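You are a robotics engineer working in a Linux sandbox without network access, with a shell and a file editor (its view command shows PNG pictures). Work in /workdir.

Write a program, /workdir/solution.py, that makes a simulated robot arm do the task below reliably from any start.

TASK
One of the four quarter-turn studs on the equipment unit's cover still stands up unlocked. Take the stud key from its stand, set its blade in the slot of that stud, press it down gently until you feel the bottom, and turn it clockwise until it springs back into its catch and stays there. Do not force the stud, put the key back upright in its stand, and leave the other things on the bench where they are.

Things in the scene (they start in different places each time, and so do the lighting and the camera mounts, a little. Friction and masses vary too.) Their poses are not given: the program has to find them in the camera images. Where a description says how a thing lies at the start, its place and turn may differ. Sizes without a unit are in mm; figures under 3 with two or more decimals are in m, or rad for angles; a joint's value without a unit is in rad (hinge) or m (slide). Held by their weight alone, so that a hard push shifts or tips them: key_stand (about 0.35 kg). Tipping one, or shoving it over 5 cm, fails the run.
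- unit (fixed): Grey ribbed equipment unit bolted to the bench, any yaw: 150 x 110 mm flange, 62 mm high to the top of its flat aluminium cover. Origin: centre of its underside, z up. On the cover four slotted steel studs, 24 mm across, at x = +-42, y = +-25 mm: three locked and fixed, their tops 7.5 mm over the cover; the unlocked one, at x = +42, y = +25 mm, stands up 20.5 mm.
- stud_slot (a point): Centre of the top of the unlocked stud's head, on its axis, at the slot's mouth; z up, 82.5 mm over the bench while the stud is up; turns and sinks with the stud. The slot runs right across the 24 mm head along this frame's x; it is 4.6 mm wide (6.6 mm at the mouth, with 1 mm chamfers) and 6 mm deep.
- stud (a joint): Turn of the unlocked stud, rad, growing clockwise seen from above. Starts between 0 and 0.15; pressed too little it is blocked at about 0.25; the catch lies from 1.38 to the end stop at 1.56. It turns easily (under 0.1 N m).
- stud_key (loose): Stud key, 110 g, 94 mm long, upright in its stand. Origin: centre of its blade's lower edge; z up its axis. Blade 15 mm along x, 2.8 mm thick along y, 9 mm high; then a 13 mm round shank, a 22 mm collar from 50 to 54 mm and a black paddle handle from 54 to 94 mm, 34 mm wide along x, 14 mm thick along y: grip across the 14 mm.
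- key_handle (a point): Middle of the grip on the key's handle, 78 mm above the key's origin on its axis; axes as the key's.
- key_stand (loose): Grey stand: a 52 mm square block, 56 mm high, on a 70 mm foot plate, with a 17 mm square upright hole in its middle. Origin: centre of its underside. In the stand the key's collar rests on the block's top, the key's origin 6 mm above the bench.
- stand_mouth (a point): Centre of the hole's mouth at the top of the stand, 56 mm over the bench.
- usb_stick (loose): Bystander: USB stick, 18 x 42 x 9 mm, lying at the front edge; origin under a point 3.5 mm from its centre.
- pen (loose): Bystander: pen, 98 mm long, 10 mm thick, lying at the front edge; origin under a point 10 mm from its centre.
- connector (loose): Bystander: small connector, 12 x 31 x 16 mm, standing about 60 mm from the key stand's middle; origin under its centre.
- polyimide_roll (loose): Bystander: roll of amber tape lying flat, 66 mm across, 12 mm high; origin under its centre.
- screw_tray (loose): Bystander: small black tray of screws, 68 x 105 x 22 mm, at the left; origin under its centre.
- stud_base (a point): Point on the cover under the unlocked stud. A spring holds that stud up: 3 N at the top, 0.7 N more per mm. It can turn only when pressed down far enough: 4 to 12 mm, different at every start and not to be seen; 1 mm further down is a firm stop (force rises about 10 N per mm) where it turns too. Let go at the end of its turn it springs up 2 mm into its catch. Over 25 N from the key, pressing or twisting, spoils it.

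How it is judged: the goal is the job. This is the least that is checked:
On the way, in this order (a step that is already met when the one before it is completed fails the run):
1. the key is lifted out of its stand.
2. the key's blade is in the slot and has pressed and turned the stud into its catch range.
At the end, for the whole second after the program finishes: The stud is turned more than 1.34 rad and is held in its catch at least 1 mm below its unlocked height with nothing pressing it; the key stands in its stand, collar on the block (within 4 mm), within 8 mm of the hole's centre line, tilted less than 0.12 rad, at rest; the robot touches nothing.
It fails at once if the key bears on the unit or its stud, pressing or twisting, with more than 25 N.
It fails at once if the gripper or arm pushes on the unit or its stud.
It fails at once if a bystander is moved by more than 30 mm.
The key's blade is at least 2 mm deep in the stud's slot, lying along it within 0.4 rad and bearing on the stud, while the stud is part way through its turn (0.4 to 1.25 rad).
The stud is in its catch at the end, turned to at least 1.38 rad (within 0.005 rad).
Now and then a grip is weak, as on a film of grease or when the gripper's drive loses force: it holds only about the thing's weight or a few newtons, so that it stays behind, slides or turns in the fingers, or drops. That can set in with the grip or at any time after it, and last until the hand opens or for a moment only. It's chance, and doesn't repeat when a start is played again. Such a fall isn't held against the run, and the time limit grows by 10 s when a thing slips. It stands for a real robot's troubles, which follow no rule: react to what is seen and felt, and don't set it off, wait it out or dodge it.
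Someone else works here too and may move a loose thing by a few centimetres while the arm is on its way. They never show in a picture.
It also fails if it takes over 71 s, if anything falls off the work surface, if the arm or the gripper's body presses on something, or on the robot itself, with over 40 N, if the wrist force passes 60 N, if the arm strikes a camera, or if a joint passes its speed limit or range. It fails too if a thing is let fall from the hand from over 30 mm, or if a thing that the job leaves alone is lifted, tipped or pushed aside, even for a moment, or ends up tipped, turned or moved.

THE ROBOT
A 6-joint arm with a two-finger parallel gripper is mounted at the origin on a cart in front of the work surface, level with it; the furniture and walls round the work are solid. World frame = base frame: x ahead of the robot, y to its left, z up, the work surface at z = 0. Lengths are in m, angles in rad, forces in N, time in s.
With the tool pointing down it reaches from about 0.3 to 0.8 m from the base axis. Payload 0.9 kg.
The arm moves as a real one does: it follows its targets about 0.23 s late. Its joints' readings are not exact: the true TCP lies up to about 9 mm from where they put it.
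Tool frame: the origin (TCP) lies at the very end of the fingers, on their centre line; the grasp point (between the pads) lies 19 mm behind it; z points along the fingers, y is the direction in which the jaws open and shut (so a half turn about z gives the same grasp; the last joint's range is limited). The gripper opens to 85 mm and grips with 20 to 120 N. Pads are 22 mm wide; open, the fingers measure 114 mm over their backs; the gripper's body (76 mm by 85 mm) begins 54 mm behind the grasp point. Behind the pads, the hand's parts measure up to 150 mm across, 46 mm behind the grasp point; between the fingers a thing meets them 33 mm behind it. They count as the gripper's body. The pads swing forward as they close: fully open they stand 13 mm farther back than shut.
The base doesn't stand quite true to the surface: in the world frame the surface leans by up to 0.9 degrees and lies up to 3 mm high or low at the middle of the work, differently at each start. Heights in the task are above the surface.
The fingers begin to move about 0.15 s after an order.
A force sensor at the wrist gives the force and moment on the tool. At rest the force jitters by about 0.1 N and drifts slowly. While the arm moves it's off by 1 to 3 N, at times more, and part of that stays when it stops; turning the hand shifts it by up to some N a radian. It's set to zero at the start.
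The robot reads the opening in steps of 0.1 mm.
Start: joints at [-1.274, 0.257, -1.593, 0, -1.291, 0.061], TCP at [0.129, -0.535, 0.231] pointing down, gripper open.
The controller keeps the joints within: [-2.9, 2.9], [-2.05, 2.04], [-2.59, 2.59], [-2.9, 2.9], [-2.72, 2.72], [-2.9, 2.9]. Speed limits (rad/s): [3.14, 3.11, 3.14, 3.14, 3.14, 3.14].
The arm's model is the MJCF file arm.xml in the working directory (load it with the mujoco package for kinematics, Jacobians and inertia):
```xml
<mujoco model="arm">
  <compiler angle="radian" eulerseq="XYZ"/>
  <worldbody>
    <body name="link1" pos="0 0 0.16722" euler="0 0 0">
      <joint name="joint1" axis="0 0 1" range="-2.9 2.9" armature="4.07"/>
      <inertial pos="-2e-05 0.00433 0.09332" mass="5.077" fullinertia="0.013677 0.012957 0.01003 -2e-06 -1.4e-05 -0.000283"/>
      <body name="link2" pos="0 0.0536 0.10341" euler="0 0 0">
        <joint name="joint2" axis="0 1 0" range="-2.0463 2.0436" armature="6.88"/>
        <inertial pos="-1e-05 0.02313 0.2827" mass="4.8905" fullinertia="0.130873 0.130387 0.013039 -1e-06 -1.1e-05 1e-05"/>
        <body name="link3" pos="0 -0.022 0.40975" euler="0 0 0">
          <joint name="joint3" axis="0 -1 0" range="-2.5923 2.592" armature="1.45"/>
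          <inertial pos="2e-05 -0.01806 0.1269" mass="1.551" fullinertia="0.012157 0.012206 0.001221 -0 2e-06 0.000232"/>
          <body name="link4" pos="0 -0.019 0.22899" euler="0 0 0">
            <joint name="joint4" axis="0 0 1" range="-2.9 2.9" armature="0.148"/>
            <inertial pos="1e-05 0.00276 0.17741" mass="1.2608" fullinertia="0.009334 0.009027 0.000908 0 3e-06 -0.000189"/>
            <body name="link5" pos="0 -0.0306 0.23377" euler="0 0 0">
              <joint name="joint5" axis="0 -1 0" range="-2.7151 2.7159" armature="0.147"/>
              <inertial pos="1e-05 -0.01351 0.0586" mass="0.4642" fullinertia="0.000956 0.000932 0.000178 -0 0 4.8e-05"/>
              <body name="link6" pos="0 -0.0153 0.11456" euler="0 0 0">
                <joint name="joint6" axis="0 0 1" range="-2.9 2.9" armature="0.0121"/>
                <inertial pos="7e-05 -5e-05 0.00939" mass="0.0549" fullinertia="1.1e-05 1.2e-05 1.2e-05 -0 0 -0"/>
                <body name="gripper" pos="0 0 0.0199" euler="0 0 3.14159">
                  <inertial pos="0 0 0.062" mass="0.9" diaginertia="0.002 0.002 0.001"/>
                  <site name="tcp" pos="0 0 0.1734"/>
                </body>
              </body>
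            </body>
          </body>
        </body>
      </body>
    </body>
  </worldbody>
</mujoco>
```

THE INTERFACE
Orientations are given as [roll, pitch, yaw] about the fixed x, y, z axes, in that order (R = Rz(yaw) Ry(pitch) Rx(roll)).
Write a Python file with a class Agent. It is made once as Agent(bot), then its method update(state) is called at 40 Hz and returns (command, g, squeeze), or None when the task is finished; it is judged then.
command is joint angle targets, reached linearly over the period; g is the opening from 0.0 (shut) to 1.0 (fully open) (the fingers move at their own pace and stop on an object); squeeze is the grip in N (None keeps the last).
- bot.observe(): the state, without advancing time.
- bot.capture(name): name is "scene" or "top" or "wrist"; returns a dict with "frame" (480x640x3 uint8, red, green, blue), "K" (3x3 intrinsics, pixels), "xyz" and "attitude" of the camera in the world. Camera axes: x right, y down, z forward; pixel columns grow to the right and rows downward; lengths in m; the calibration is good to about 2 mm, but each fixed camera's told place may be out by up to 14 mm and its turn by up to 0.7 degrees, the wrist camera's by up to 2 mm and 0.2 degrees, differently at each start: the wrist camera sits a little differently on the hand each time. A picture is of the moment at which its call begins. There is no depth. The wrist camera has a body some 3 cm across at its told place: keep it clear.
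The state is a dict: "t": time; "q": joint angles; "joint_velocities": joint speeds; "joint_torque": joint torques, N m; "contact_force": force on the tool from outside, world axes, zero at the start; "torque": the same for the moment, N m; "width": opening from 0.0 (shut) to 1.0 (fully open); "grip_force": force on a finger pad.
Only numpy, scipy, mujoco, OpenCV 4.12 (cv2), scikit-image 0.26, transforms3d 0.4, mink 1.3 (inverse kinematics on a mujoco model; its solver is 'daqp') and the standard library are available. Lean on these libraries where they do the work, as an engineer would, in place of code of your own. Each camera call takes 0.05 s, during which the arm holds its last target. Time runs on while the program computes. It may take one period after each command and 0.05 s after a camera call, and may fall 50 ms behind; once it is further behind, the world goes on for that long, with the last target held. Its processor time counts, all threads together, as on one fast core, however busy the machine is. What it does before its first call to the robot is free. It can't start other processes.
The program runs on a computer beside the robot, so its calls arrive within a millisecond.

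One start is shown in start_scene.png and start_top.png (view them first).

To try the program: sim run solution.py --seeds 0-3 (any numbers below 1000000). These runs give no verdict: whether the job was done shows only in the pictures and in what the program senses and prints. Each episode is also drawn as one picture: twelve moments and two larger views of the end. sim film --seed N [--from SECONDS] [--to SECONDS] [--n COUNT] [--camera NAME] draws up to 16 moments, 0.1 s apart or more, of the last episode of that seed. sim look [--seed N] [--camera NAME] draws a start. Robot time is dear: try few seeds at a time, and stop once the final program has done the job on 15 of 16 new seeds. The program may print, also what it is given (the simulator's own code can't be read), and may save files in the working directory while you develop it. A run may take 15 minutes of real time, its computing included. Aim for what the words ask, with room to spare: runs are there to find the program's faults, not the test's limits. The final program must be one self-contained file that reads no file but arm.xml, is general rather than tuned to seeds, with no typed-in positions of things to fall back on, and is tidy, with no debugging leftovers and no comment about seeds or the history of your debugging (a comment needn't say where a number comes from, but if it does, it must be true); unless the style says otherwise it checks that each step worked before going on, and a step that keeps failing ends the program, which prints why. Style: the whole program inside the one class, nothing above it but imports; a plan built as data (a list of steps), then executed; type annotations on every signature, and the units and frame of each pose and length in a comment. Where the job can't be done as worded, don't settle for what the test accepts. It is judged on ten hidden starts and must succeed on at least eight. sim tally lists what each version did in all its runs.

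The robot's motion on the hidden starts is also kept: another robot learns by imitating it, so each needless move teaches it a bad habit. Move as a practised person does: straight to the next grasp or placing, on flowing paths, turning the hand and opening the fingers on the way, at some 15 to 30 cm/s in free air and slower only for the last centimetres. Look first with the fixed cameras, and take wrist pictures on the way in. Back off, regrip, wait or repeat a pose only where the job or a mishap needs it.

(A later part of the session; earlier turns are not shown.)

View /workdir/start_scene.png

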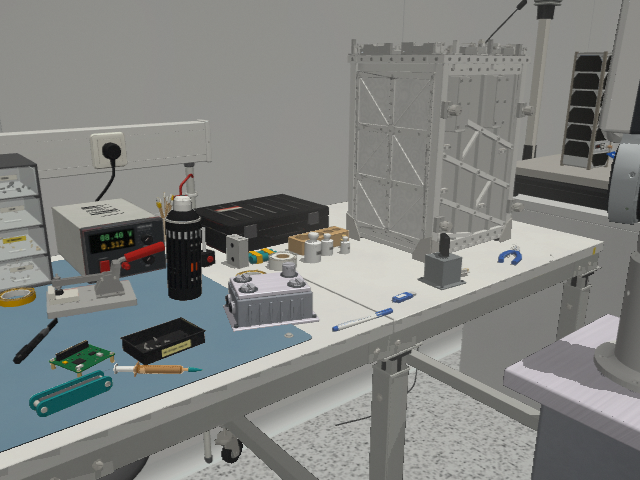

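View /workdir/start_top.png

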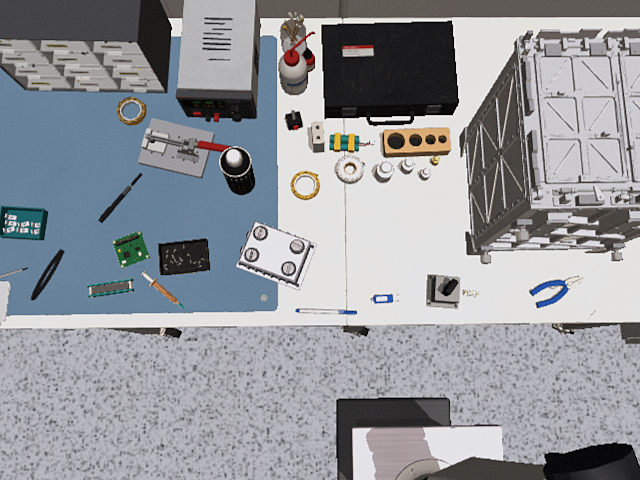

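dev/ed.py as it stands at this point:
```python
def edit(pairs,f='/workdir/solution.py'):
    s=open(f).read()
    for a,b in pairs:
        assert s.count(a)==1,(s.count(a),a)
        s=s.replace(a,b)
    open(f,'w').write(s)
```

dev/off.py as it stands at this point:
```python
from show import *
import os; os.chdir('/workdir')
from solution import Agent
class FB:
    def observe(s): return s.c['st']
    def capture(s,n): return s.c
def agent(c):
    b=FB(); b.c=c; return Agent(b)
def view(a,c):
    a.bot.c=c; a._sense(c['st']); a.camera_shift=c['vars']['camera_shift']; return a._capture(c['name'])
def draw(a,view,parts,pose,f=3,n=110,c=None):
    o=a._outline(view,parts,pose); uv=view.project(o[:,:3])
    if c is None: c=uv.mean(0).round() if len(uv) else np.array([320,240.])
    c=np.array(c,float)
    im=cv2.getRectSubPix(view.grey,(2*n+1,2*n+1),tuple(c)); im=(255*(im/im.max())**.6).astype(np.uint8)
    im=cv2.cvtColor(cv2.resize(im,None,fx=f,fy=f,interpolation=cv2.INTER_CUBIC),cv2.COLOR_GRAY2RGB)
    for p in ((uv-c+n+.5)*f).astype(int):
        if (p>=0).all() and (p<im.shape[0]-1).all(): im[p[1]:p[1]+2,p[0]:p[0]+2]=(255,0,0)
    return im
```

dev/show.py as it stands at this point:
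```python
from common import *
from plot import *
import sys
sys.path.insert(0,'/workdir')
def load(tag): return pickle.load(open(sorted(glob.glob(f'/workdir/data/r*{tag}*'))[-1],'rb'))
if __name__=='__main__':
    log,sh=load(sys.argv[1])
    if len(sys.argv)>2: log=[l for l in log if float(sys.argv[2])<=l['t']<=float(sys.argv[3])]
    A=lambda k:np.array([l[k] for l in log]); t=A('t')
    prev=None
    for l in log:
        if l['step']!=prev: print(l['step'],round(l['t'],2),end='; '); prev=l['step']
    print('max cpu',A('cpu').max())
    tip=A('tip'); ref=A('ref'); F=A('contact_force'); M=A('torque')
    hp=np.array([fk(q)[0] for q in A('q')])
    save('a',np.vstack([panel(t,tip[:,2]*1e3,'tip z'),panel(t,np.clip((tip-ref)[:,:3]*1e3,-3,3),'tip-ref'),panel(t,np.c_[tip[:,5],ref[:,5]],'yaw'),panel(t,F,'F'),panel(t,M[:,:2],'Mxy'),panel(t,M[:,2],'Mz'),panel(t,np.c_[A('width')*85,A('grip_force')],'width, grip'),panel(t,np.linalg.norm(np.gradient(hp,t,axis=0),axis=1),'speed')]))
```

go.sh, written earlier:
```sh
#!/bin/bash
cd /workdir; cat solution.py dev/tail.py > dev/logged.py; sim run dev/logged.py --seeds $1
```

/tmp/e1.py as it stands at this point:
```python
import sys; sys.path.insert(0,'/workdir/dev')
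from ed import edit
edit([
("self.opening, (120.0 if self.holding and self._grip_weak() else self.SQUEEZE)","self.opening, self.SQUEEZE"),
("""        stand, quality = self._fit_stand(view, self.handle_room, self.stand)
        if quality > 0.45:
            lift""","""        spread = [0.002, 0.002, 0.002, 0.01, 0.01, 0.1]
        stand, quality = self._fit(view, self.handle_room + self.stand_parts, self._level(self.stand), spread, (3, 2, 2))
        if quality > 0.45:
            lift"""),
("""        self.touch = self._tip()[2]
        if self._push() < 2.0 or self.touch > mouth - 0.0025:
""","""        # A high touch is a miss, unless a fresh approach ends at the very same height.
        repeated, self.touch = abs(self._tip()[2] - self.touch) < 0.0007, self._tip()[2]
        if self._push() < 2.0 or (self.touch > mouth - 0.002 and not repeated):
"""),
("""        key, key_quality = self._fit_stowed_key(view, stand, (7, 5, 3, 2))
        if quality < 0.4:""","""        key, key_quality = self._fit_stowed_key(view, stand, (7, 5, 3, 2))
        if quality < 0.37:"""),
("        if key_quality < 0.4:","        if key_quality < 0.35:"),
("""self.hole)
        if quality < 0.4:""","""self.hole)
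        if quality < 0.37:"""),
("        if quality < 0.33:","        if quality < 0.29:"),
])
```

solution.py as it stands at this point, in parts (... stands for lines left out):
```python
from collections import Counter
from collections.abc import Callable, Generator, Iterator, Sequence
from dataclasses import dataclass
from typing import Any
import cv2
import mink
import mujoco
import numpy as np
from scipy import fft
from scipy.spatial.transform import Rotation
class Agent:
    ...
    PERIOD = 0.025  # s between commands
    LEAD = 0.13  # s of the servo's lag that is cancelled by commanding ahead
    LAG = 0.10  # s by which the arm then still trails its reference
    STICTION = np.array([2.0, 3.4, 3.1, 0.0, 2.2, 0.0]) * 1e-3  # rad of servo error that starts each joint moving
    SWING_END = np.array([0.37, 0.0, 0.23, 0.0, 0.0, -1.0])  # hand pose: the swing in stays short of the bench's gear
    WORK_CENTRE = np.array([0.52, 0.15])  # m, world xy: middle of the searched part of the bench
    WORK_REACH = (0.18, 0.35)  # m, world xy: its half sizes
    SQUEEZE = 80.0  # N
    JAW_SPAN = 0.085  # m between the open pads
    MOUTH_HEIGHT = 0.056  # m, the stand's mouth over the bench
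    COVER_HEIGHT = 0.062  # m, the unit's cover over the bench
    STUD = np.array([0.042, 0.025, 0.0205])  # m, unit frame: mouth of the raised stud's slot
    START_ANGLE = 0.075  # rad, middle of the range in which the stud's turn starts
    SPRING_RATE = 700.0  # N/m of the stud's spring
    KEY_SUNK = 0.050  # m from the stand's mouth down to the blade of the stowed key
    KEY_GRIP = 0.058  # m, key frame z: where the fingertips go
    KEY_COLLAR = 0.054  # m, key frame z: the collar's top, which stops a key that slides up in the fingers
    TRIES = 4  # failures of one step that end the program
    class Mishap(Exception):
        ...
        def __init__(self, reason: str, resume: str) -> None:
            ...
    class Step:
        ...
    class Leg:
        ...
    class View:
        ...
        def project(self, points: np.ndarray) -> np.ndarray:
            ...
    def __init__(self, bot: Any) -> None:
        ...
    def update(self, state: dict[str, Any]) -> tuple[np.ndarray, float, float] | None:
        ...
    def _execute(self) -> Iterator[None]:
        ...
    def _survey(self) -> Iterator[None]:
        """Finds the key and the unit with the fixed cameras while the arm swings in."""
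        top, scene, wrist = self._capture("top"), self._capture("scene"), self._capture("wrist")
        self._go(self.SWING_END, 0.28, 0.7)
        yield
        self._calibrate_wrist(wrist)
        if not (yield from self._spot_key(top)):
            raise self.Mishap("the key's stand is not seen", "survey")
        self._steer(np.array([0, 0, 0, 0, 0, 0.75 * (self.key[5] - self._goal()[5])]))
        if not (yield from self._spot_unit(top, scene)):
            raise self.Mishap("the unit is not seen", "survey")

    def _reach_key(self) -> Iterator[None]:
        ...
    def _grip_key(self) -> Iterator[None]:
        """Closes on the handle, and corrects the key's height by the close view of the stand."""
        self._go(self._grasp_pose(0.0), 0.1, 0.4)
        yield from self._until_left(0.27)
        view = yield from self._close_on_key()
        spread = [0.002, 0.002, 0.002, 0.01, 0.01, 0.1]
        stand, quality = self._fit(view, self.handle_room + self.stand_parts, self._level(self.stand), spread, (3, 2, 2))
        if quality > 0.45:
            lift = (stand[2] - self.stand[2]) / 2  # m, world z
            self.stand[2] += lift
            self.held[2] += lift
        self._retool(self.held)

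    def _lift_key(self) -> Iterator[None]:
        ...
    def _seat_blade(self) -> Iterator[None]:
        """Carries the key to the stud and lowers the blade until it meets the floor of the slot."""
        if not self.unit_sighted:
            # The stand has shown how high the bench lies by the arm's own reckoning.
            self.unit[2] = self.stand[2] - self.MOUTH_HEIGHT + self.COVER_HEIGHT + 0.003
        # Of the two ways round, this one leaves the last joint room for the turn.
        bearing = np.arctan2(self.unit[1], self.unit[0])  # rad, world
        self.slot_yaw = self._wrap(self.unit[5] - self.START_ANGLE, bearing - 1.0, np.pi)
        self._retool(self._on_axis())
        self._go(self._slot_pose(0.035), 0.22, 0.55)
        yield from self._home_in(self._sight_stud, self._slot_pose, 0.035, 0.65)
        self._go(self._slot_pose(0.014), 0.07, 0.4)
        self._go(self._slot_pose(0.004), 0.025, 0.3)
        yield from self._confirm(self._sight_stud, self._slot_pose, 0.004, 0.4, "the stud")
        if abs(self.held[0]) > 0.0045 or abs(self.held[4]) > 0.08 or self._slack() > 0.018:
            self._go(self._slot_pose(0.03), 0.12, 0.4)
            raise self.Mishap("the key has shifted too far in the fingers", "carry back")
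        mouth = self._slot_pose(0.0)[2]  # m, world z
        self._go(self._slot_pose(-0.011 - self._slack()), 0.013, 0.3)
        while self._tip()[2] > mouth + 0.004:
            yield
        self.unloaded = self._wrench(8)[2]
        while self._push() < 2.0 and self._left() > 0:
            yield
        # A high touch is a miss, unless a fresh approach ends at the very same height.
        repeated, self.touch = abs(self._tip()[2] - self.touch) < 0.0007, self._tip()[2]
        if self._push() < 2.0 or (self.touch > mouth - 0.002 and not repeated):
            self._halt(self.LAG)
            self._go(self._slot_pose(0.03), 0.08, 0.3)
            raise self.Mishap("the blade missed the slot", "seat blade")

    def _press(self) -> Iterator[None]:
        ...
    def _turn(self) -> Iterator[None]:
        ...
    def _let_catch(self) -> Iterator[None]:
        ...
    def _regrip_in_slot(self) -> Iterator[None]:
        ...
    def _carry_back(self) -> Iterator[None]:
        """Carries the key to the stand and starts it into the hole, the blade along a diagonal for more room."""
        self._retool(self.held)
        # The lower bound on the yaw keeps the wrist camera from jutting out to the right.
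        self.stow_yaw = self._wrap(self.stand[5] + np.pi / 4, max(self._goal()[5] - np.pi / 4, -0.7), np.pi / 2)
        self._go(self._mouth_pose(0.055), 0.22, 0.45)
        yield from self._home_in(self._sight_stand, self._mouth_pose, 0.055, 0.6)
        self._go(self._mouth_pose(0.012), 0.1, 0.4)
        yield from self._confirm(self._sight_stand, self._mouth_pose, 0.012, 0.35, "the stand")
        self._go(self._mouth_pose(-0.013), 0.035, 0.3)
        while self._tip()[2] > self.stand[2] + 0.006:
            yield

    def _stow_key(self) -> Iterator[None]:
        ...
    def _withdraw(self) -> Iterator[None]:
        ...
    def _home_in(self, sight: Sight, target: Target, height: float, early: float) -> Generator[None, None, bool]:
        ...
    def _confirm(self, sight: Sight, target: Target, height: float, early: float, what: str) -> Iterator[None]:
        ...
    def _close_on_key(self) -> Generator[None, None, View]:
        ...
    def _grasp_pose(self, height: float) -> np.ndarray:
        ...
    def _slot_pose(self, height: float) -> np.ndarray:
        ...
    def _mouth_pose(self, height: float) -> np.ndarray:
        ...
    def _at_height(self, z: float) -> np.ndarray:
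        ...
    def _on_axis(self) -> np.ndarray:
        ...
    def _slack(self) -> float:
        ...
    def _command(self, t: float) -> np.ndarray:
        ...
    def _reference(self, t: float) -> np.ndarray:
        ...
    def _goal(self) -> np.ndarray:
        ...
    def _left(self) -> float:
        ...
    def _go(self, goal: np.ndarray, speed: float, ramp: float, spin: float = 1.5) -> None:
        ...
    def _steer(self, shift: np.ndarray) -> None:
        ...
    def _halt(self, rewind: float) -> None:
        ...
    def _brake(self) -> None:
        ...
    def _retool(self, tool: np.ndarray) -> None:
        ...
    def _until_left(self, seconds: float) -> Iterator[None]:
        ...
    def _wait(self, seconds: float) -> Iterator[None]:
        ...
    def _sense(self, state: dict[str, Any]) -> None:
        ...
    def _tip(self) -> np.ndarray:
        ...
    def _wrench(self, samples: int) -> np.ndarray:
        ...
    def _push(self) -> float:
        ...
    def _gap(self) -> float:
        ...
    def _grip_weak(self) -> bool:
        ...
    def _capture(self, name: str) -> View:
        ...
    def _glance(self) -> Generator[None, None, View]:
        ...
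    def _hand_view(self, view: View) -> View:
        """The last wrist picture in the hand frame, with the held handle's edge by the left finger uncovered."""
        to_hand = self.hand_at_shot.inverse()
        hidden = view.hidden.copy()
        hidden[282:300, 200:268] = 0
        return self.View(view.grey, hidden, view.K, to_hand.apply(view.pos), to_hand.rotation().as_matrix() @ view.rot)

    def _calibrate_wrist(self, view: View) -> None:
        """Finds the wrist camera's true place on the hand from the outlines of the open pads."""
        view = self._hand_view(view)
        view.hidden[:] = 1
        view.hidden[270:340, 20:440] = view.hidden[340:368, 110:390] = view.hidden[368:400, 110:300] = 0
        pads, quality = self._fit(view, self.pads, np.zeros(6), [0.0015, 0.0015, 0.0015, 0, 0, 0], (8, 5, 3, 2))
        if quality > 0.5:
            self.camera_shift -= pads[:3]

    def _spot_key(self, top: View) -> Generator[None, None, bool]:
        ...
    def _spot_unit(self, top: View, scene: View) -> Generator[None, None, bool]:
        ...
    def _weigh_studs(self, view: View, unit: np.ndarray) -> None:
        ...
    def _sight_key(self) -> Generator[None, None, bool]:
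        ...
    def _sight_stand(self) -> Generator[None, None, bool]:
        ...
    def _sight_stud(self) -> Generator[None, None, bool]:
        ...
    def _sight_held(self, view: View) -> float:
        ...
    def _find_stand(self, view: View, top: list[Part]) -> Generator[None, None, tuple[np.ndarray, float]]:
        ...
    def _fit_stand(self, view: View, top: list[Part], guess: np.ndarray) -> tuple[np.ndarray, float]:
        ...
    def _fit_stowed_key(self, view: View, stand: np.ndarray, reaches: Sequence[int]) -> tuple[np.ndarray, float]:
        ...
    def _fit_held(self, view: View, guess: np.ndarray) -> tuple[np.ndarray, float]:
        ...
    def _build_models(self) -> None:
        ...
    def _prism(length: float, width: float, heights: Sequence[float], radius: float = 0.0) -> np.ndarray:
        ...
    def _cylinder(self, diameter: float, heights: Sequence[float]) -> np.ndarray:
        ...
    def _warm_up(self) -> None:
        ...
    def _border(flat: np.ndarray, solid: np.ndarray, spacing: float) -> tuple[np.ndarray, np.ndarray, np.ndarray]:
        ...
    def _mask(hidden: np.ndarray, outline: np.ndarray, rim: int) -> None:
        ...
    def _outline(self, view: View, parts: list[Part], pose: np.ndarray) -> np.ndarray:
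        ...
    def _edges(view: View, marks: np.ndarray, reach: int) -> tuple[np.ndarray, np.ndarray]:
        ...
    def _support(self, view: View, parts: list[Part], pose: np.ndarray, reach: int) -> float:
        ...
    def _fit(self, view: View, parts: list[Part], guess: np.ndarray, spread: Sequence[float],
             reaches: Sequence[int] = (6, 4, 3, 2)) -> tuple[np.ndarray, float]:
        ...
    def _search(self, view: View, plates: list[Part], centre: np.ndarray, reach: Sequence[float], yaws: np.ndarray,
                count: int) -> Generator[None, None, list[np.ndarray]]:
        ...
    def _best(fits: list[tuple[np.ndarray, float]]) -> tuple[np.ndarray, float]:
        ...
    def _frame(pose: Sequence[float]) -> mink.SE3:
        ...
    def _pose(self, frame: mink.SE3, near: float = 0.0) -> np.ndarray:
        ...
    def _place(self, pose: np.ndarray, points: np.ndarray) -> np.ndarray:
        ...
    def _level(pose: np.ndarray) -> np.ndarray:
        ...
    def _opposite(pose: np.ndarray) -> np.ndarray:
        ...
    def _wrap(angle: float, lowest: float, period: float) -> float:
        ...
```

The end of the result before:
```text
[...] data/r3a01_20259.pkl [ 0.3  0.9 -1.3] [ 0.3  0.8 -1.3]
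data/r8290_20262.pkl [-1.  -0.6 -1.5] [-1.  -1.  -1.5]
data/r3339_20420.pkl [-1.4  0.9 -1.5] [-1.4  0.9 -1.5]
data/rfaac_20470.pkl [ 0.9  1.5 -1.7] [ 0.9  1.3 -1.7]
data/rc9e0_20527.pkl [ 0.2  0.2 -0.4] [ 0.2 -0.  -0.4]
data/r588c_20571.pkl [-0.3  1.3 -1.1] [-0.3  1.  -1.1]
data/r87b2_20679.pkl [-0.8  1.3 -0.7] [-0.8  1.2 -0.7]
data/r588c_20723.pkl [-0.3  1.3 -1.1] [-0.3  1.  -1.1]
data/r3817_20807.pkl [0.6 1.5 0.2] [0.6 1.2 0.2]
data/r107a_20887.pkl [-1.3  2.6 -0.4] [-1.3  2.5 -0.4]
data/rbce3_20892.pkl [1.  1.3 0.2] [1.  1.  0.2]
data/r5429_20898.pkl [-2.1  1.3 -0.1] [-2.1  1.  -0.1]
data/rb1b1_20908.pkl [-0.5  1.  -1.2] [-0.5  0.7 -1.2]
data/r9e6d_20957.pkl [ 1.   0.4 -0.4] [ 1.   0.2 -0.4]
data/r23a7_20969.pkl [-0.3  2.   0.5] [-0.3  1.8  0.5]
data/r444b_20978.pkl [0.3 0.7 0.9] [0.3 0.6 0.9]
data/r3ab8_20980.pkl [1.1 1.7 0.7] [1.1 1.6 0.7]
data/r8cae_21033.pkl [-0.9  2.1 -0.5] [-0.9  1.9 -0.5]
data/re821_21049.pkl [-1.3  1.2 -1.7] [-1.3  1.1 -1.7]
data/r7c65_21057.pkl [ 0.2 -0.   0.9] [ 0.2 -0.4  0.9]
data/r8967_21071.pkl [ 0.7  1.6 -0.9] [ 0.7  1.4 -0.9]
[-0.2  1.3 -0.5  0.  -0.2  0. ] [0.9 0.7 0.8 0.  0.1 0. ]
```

```bash
cd /workdir && cat > /tmp/e2.py <<'EOF'
import sys; sys.path.insert(0,'/workdir/dev')
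from ed import edit
edit([
("""        spread = [0.002, 0.002, 0.002, 0.01, 0.01, 0.1]
        stand, quality = self._fit(view, self.handle_room + self.stand_parts, self._level(self.stand), spread, (3, 2, 2))
""","""        parts, spread = self.handle_room + self.stand_parts, [0.002, 0.002, 0.002, 0.01, 0.01, 0.1]
        stand, quality = self._fit(view, parts, self._level(self.stand), spread, (3, 2, 2))
"""),
("""        yield
        self._calibrate_wrist(wrist)""","""        yield from self._calibrate_wrist(wrist)"""),
("def _calibrate_wrist(self, view: View) -> None:","def _calibrate_wrist(self, view: View) -> Iterator[None]:"),
("""        pads, quality = self._fit(view, self.pads, np.zeros(6), [0.0015, 0.0015, 0.0015, 0, 0, 0], (8, 5, 3, 2))
""","""        spread, fits = [0.0015, 0.0015, 0.0015, 0, 0, 0], []
        for offset in (-0.0018, 0.0, 0.0018):  # m, hand frame x and y
            yield
            fits.append(self._fit(view, self.pads, np.array([offset, offset, 0, 0, 0, 0]), spread, (8, 5, 3, 2)))
        pads, quality = self._best(fits)
"""),
])
EOF
python3 /tmp/e2.py; awk 'length>120' solution.py
cat > dev/t15.py <<'EOF'
from off import *
np.set_printoptions(precision=0)
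def drain(g):
    try:
        while True: next(g)
    except StopIteration as e: return e.value
ims=[]
for i,f in enumerate(sorted(glob.glob('data/g*'))[8:]):
    g=pickle.load(open(f,'rb')); a=agent(g); V={}
    for n in('top','scene','wrist'): a.bot.c=dict(g[n],st=g['st']); V[n]=a._capture(n)
    drain(a._calibrate_wrist(V['wrist'])); k=drain(a._spot_key(V['top'])); u=drain(a._spot_unit(V['top'],V['scene']))
    if not a.camera_shift.any(): print('cal fail',i)
    if a.unit[1]<0.1 or a.stand[1]<-0.06:
        print(i,100+i,a.unit*1e3,a._place(a.unit,a.STUD)*1e3,a.stand[:2]*1e3,a.key[5]*100)
        if a.unit[1]<0.1: ims.append(np.hstack([g['top']['frame'],g['scene']['frame']]))
save('a',np.vstack(ims[:3]))
EOF
cd dev && python3 t15.py
```

View /workdir/pics/a.png

```text
4 104 [468.  54.  62.   0.   0.  33.] [509.  80.  82.] [552. 221.] -39.17375521069539
12 112 [ 452.   70.   62.    0.    0. 1417.] [434. 115.  82.] [584. 242.] -1.7136815918347925
14 114 [ 519.  296.   62.    0.    0. 1281.] [507. 344.  82.] [413. -94.] 10.919477214026262
35 135 [ 537.  -15.   62.    0.    0. 3067.] [494. -37.  82.] [472. 194.] -73.20406713481691
38 138 [ 572.    2.   62.    0.    0. 4549.] [590. -43.  82.] [532. 191.] -55.89329082082992
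```

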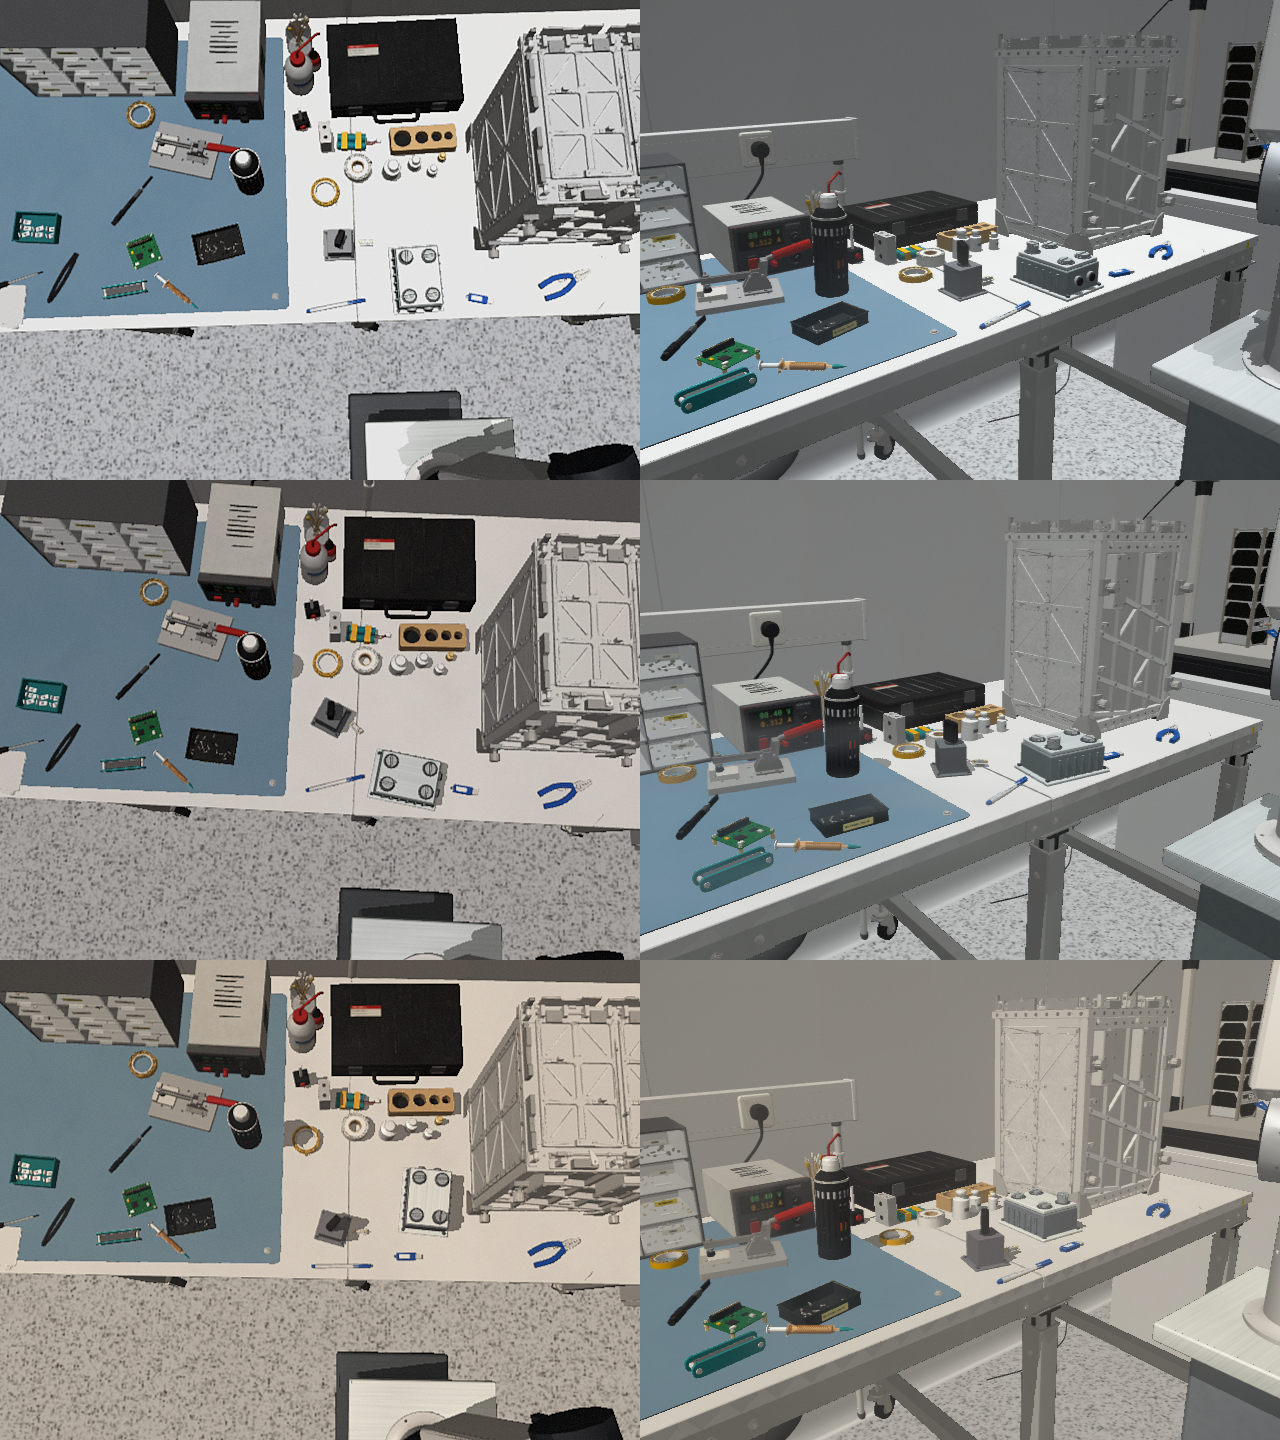

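```bash
cd /workdir && for s in 112 113 114 115 132 133 134 135 136 137 138 139; do sim look --seed $s --camera top; done; ls -t pics | head -14
```

```text
picture: /workdir/pics/look_5.png
picture: /workdir/pics/look_6.png
picture: /workdir/pics/look_7.png
picture: /workdir/pics/look_8.png
picture: /workdir/pics/look_9.png
picture: /workdir/pics/look_10.png
picture: /workdir/pics/look_11.png
picture: /workdir/pics/look_12.png
picture: /workdir/pics/look_13.png
picture: /workdir/pics/look_14.png
picture: /workdir/pics/look_15.png
picture: /workdir/pics/look_16.png
look_16.png
look_15.png
look_14.png
look_13.png
look_12.png
look_11.png
look_10.png
look_9.png
look_8.png
look_7.png
look_6.png
look_5.png
a.png
b.png
```

```bash
cd /workdir && python3 -c "
import cv2,numpy as np
I=[]
for i,s in enumerate([112,113,114,115,132,133,134,135,136,137,138,139]):
    im=cv2.imread(f'pics/look_{i+5}.png'); im=cv2.resize(im,(640,480))[150:350,250:560].copy(); cv2.putText(im,str(s),(5,190),0,.8,(0,0,255),2); I.append(im)
cv2.imwrite('pics/a.png',np.vstack([np.hstack(I[i:i+4]) for i in (0,4,8)]))"
```

View /workdir/pics/a.png

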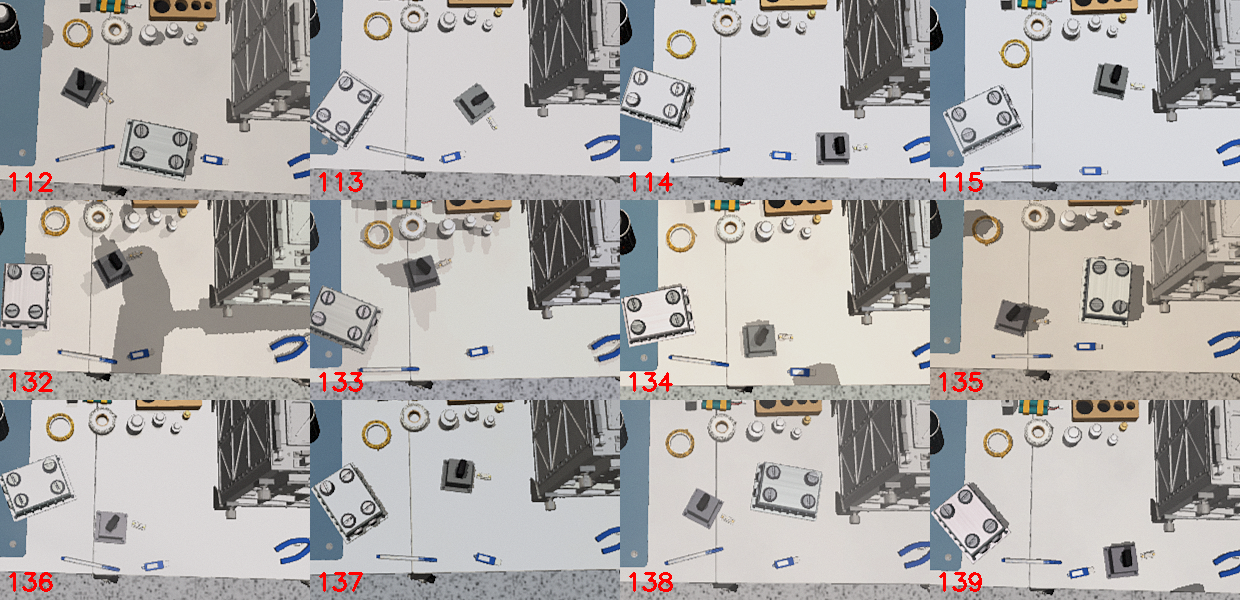

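```bash
cd /workdir && cat > /tmp/e3.py <<'EOF'
import sys; sys.path.insert(0,'/workdir/dev')
from ed import edit
edit([
("""        # Of the two ways round, this one leaves the last joint room for the turn.
        bearing = np.arctan2(self.unit[1], self.unit[0])  # rad, world
        self.slot_yaw = self._wrap(self.unit[5] - self.START_ANGLE, bearing - 1.0, np.pi)
""","""        # Of the two ways round, this one leaves the last joint room for the turn. On the right, where tall gear
        # stands, it is also the one that swings the wrist camera out least.
        bearing = np.arctan2(self.unit[1], self.unit[0])  # rad, world
        self.slot_yaw = self._wrap(self.unit[5] - self.START_ANGLE, bearing - (1.0 if bearing > 0.06 else 0.3), np.pi)
"""),
])
EOF
python3 /tmp/e3.py; awk 'length>120' solution.py; dev/go.sh 114,135,138
```

```text
seed 114: ran (20.87 s)
  peaks (forces smoothed over 0.04 s; joint_speed as a share of its limit): {'wrist_N': 11.6, 'joint_speed': 0.33}
  printed:
      7.2 slip [  0.  -60.7  -6.1]
    The stud is locked and the key is back in its stand.
    WEAK 5.95..6.05 n=6 f=12.0
    0.0 26.7 0.4 25.9 1.1 | touch -7.5 depth 6.1 F 9.7 angle 1.63 dz 0.42 F 7.4 | 2.0 2.1 | seat -49.9 stand [433.8 -78.3] key off [-0.4  0.2] ev 1.17
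    LOG 2d3e_21928 q 0.82 0.85 0.23 0.32 0.40 0.56 0.55 0.80 0.72 0.79 0.63 0.58 0.62 0.73 0.71 0.71
seed 135: ran (20.32 s)
  peaks (forces smoothed over 0.04 s; joint_speed as a share of its limit): {'wrist_N': 11.48, 'joint_speed': 0.38}
  printed:
    The stud is locked and the key is back in its stand.
    0.0 16.7 0.3 15.9 1.0 | touch -6.2 depth 9.5 F 12.1 angle 1.63 dz 0.30 F 9.5 | 0.8 0.7 | seat -49.7 stand [482.4 206.8] key off [-0.1  0.3] ev 1.02
    LOG 26c3_21929 q 0.80 0.73 0.21 0.21 0.26 0.44 0.64 0.78 0.66 0.85 0.59 0.55 0.70 0.65 0.66 0.78
seed 138: ran (20.52 s)
  peaks (forces smoothed over 0.04 s; joint_speed as a share of its limit): {'wrist_N': 11.49, 'joint_speed': 0.58}
  printed:
    The stud is locked and the key is back in its stand.
    0.0 11.3 1.0 10.4 1.1 | touch -6.6 depth 10.3 F 12.3 angle 1.63 dz 0.31 F 10.3 | 1.1 1.0 | seat -50.2 stand [533.2 201.9] key off [0.5 0.2] ev 1.09
    LOG d360_21920 q 0.78 0.68 0.17 0.16 0.26 0.62 0.58 0.65 0.61 0.79 0.56 0.51 0.66 0.57 0.60 0.81
seed 114 drawn, picture: /workdir/pics/film_98_114.png
seed 135 drawn, picture: /workdir/pics/film_98_135.png
seed 138 drawn, picture: /workdir/pics/film_98_138.png
3 run
```

View /workdir/pics/film_98_135.png

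```bash
cd /workdir/dev && cat turn.py; cat side.py; python3 side.py 26c3_21929 d360_21920 2d3e_21928
```

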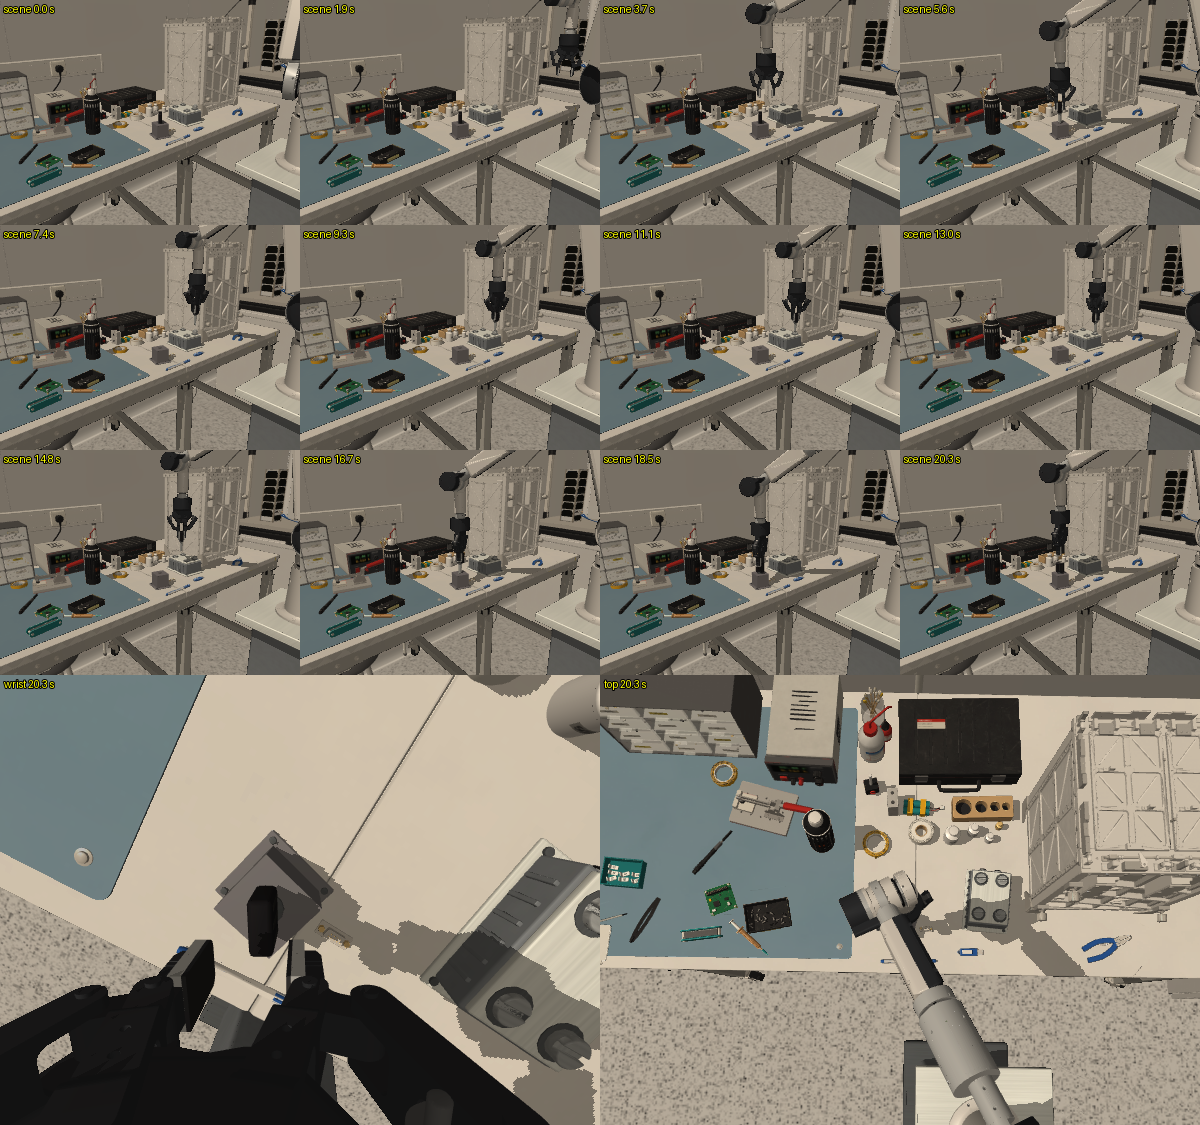

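```text
from show import *
rows=[]
for tag in sys.argv[1:]:
    log,sh=load(tag); log=[l for l in log if l['step'] in('press','turn','let stud catch')]
    A=lambda k:np.array([l[k] for l in log]); t=A('t'); M=A('torque')-A('torque')[0]
    rows.append(np.hstack([panel(t,np.c_[M[:,2],(A('tip')[0,5]-A('tip')[:,5]+.075)/10],tag+' Mz, angle/10',640),panel(t,np.c_[A('contact_force')[:,2],M[:,:2]*4],'Fz, side',640),panel(t,np.clip((A('tip')-A('ref'))[:,:3]*1e3,-4,4),'err',640)]))
save('a',np.vstack(rows))
from show import *
np.set_printoptions(precision=1)
for tag in sys.argv[1:]:
    log,sh=load(tag); st=[l['step'] for l in log]
    if 'turn' not in st: print(tag,'no turn'); continue
    ip=len(st)-1-st[::-1].index('press'); i0=ip
    while st[i0]=='press': i0-=1
    it=[i for i,s in enumerate(st) if s=='turn' and i>ip]
    W=np.array([np.r_[l['contact_force'],l['torque']] for l in log]); W=W-W[i0-14:i0-6].mean(0)
    b=np.arctan2(log[ip]['tip'][1],log[ip]['tip'][0]); R=np.array([[np.cos(b),np.sin(b)],[-np.sin(b),np.cos(b)]])
    out=[R@np.array([-W[i,4],W[i,3]])/.25 for i in (ip,it[len(it)//3],it[len(it)//2],it[-1])]
    e=(log[it[-1]]['tip']-log[i0-8]['tip'])[:2]*1e3
    print(tag,'yaw-b %.1f'%(log[ip]['tip'][5]-b),*out,'dev',R@e,'Fz %.1f Mz %.3f side %.1f'%(W[it,2].max(),W[it,5].max(),np.hypot(W[i0:it[-1]+40,3],W[i0:it[-1]+40,4]).max()/.25))
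26c3_21929 yaw-b -0.1 [-1.5 -1.2] [-1.1 -0. ] [-0.5 -0.2] [-1.8 -1.6] dev [ 0.4 -0.1] Fz 12.5 Mz 0.043 side 2.4
d360_21920 yaw-b 1.4 [-1.7 -0. ] [-1.4  0.1] [-1.4 -0.4] [-2.  -0.8] dev [ 0.3 -0. ] Fz 13.2 Mz 0.040 side 2.2
2d3e_21928 yaw-b 0.6 [-1.2 -0.3] [-0.6  0. ] [ 0.  -2.1] [-2.2 -3.5] dev [ 0.3 -0.4] Fz 10.3 Mz 0.117 side 4.2
```

```bash
cd /workdir/dev && python3 turn.py 2d3e_21928 26c3_21929 d360_21920
```

View /workdir/pics/a.png

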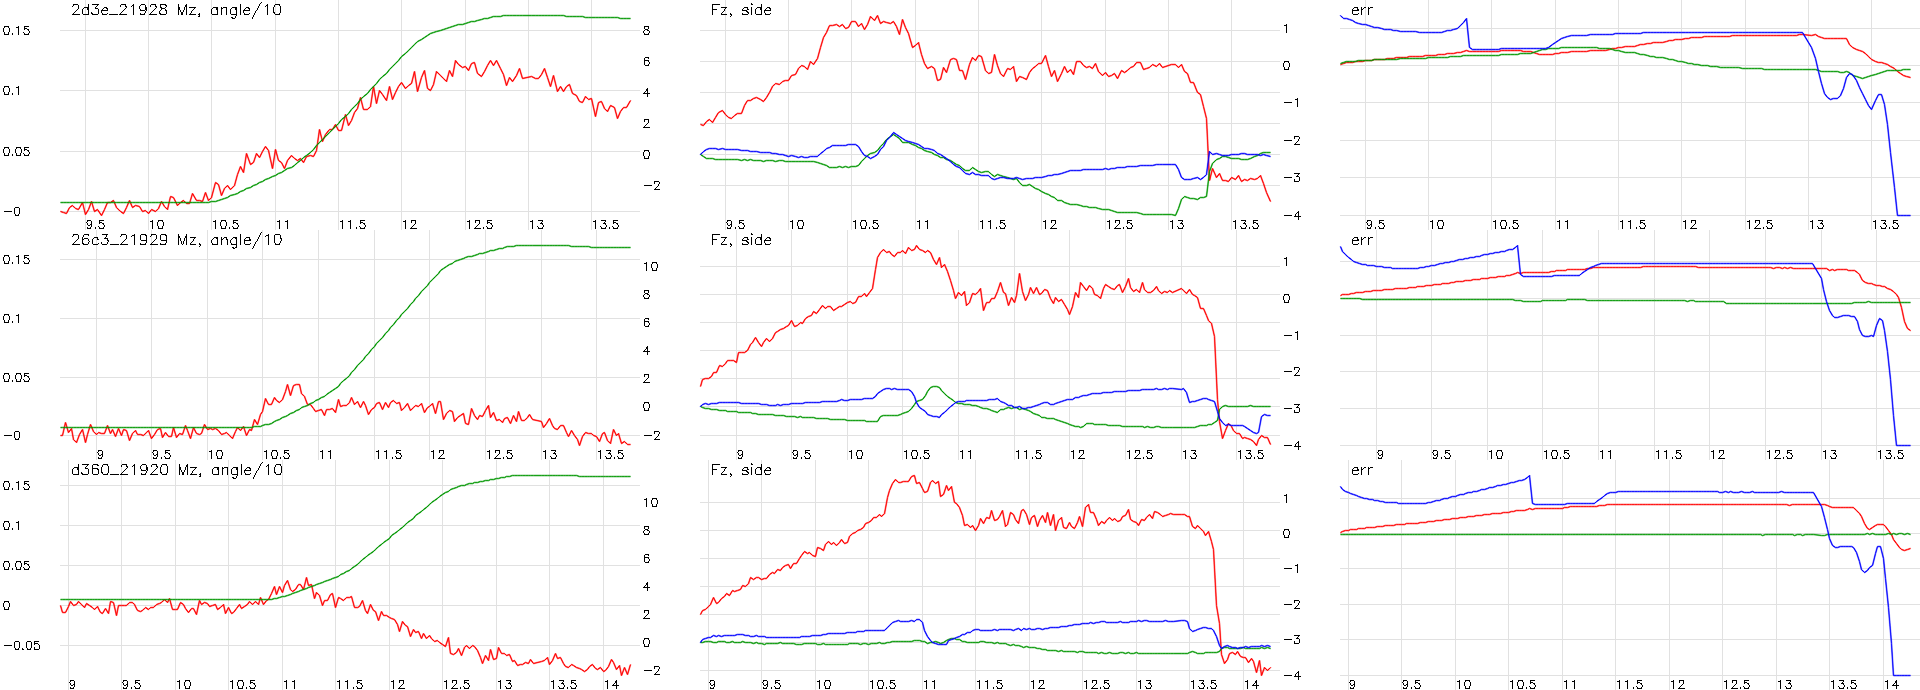

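```bash
cd /workdir/dev && cat > t16.py <<'EOF'
from show import *
rows=[]
for tag in sys.argv[1:]:
    log,sh=load(tag)
    import mujoco
    m=mujoco.MjModel.from_xml_path('/workdir/arm.xml'); d=mujoco.MjData(m); P=[]
    for l in log: d.qpos[:]=l['q']; mujoco.mj_kinematics(m,d); P.append(d.site_xpos[0].copy())
    P=np.array(P); t=np.array([l['t'] for l in log]); v=np.linalg.norm(np.gradient(P,t,axis=0),axis=1)
    st=[l['step'] for l in log]; print(tag,[(s,round(t[st.index(s)],1)) for s in dict.fromkeys(st)],'maxgap %.3f'%np.diff(t).max())
    rows.append(panel(t,np.c_[v,P[:,2],np.abs([l['joint_velocities'][5] for l in log])/10],tag+' speed z q6d/10',1600))
save('a',np.vstack(rows))
EOF
python3 t16.py 2d3e_21928 26c3_21929 d360_21920
```

View /workdir/pics/a.png

```text
2d3e_21928 [('survey', np.float64(0.0)), ('reach key', np.float64(0.7)), ('grip key', np.float64(3.4)), ('lift key', np.float64(4.6)), ('seat blade', np.float64(5.0)), ('press', np.float64(9.3)), ('turn', np.float64(10.3)), ('let stud catch', np.float64(12.9)), ('carry back', np.float64(13.8)), ('stow key', np.float64(16.9)), ('withdraw', np.float64(18.6))] maxgap 0.175
26c3_21929 [('survey', np.float64(0.0)), ('reach key', np.float64(0.7)), ('grip key', np.float64(3.9)), ('lift key', np.float64(5.0)), ('seat blade', np.float64(5.4)), ('press', np.float64(8.7)), ('turn', np.float64(10.3)), ('let stud catch', np.float64(12.9)), ('carry back', np.float64(13.8)), ('stow key', np.float64(16.3)), ('withdraw', np.float64(18.0))] maxgap 0.175
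d360_21920 [('survey', np.float64(0.0)), ('reach key', np.float64(0.7)), ('grip key', np.float64(4.0)), ('lift key', np.float64(5.2)), ('seat blade', np.float64(5.6)), ('press', np.float64(8.9)), ('turn', np.float64(10.7)), ('let stud catch', np.float64(13.3)), ('carry back', np.float64(14.3)), ('stow key', np.float64(16.5)), ('withdraw', np.float64(18.2))] maxgap 0.175
```

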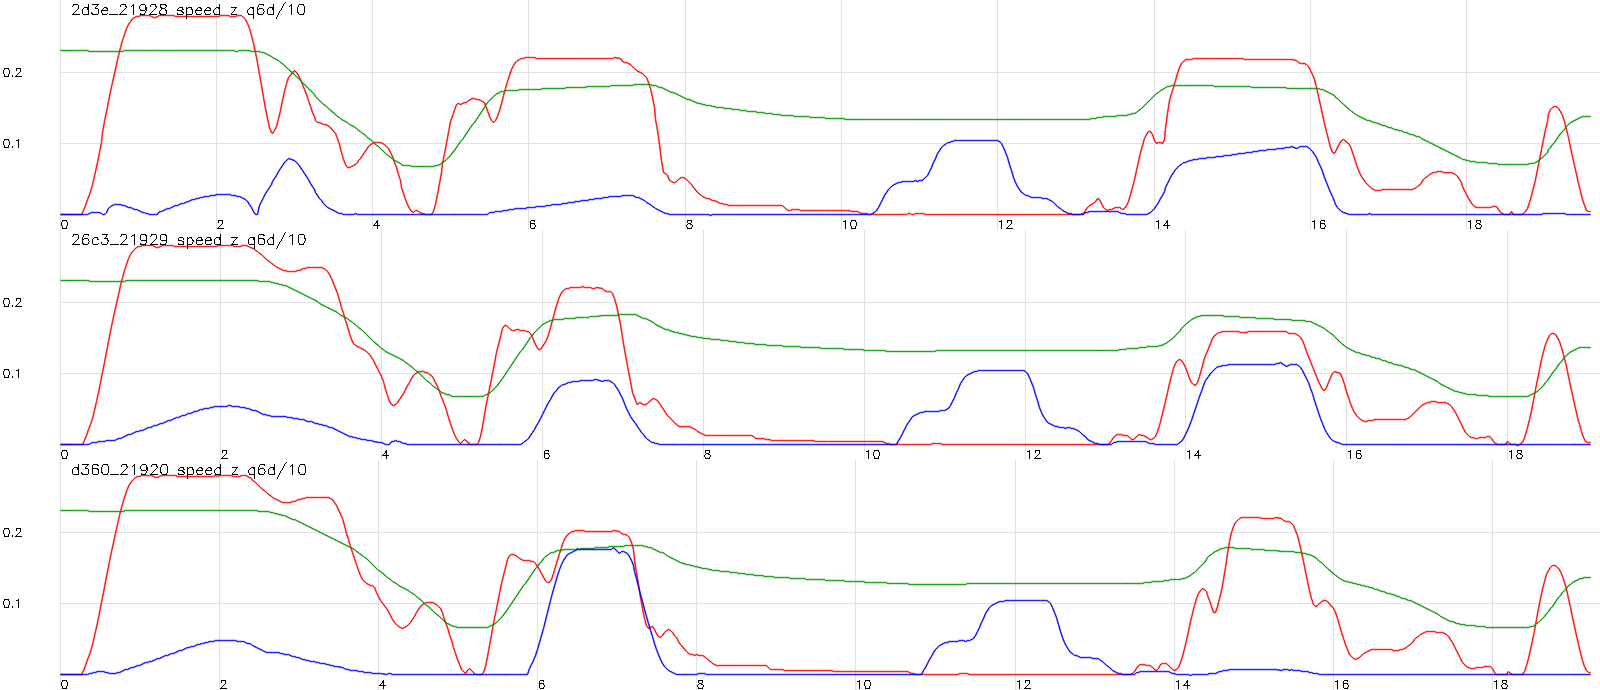

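```bash
cd /workdir && cat > /tmp/e4.py <<'EOF'
import sys; sys.path.insert(0,'/workdir/dev')
from ed import edit
edit([
("""        self._steer(np.array([0, 0, 0, 0, 0, 0.75 * (self.key[5] - self._goal()[5])]))
""","""        # The swing does most of the hand's turn, and ends early for a key that stands to the right of its end.
        rest = self.key - self._goal()
        self._steer(np.array([0, min(rest[1], 0), 0, 0, 0, 0.75 * rest[5]]))
"""),
("""        self.stow_yaw = self._wrap(self.stand[5] + np.pi / 4, max(self._goal()[5] - np.pi / 4, -0.7), np.pi / 2)
""","""        lowest = max(self._goal()[5] - np.pi / 4, -0.7 if self.stand[1] > 0 else 0.1)  # rad, world
        self.stow_yaw = self._wrap(self.stand[5] + np.pi / 4, lowest, np.pi / 2)
"""),
])
EOF
python3 /tmp/e4.py; awk 'length>120' solution.py; python3 -m pyflakes solution.py 2>&1 | head; md5sum solution.py; sim run solution.py --seeds 200-203
```

```text
eabbb84e8448863871b44dfa2b1e4035  solution.py
seed 200: ran (19.87 s)
  peaks (forces smoothed over 0.04 s; joint_speed as a share of its limit): {'wrist_N': 10.37, 'joint_speed': 0.58}
  printed:
    The stud is locked and the key is back in its stand.
seed 201: ran (19.4 s)
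  peaks (forces smoothed over 0.04 s; joint_speed as a share of its limit): {'wrist_N': 9.01, 'joint_speed': 0.33}
  printed:
    The stud is locked and the key is back in its stand.
seed 202: ran (19.9 s)
  peaks (forces smoothed over 0.04 s; joint_speed as a share of its limit): {'wrist_N': 11.23, 'joint_speed': 0.6}
  printed:
    The stud is locked and the key is back in its stand.
seed 203: ran (19.6 s)
  peaks (forces smoothed over 0.04 s; joint_speed as a share of its limit): {'wrist_N': 12.91, 'joint_speed': 0.49}
  printed:
    The stud is locked and the key is back in its stand.
seed 200 drawn, picture: /workdir/pics/film_102_200.png
seed 201 drawn, picture: /workdir/pics/film_102_201.png
seed 202 drawn, picture: /workdir/pics/film_102_202.png
seed 203 drawn, picture: /workdir/pics/film_102_203.png
4 run
```

View /workdir/pics/film_102_200.png

```bash
cd /workdir && sim film --seed 200 --from 7.0 --to 15.0 --n 9 --camera wrist
```

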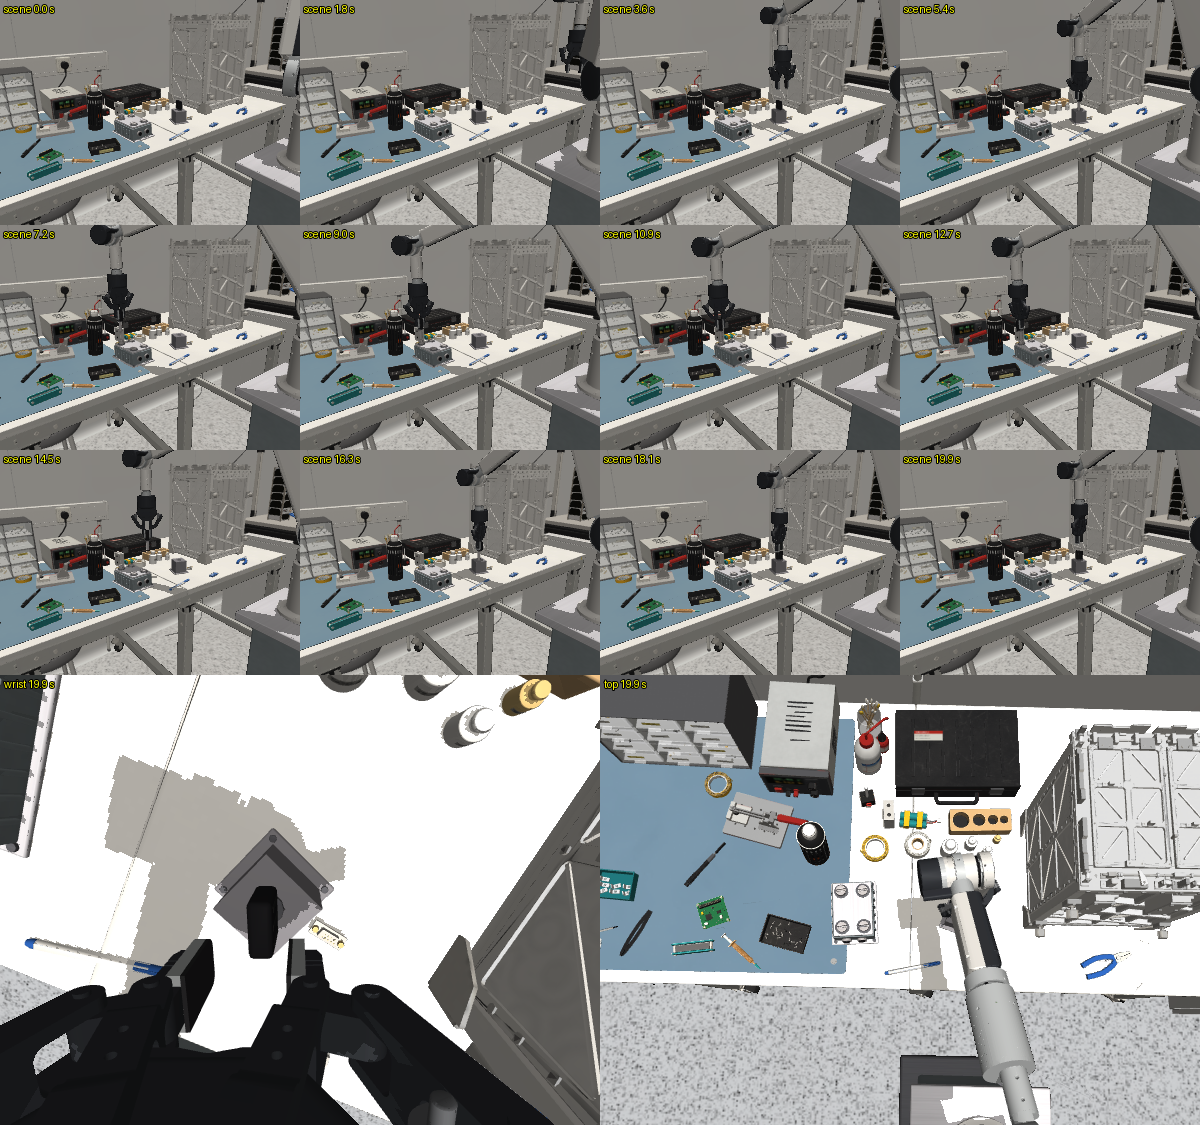

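```text
picture: /workdir/pics/part_2_200.png
```

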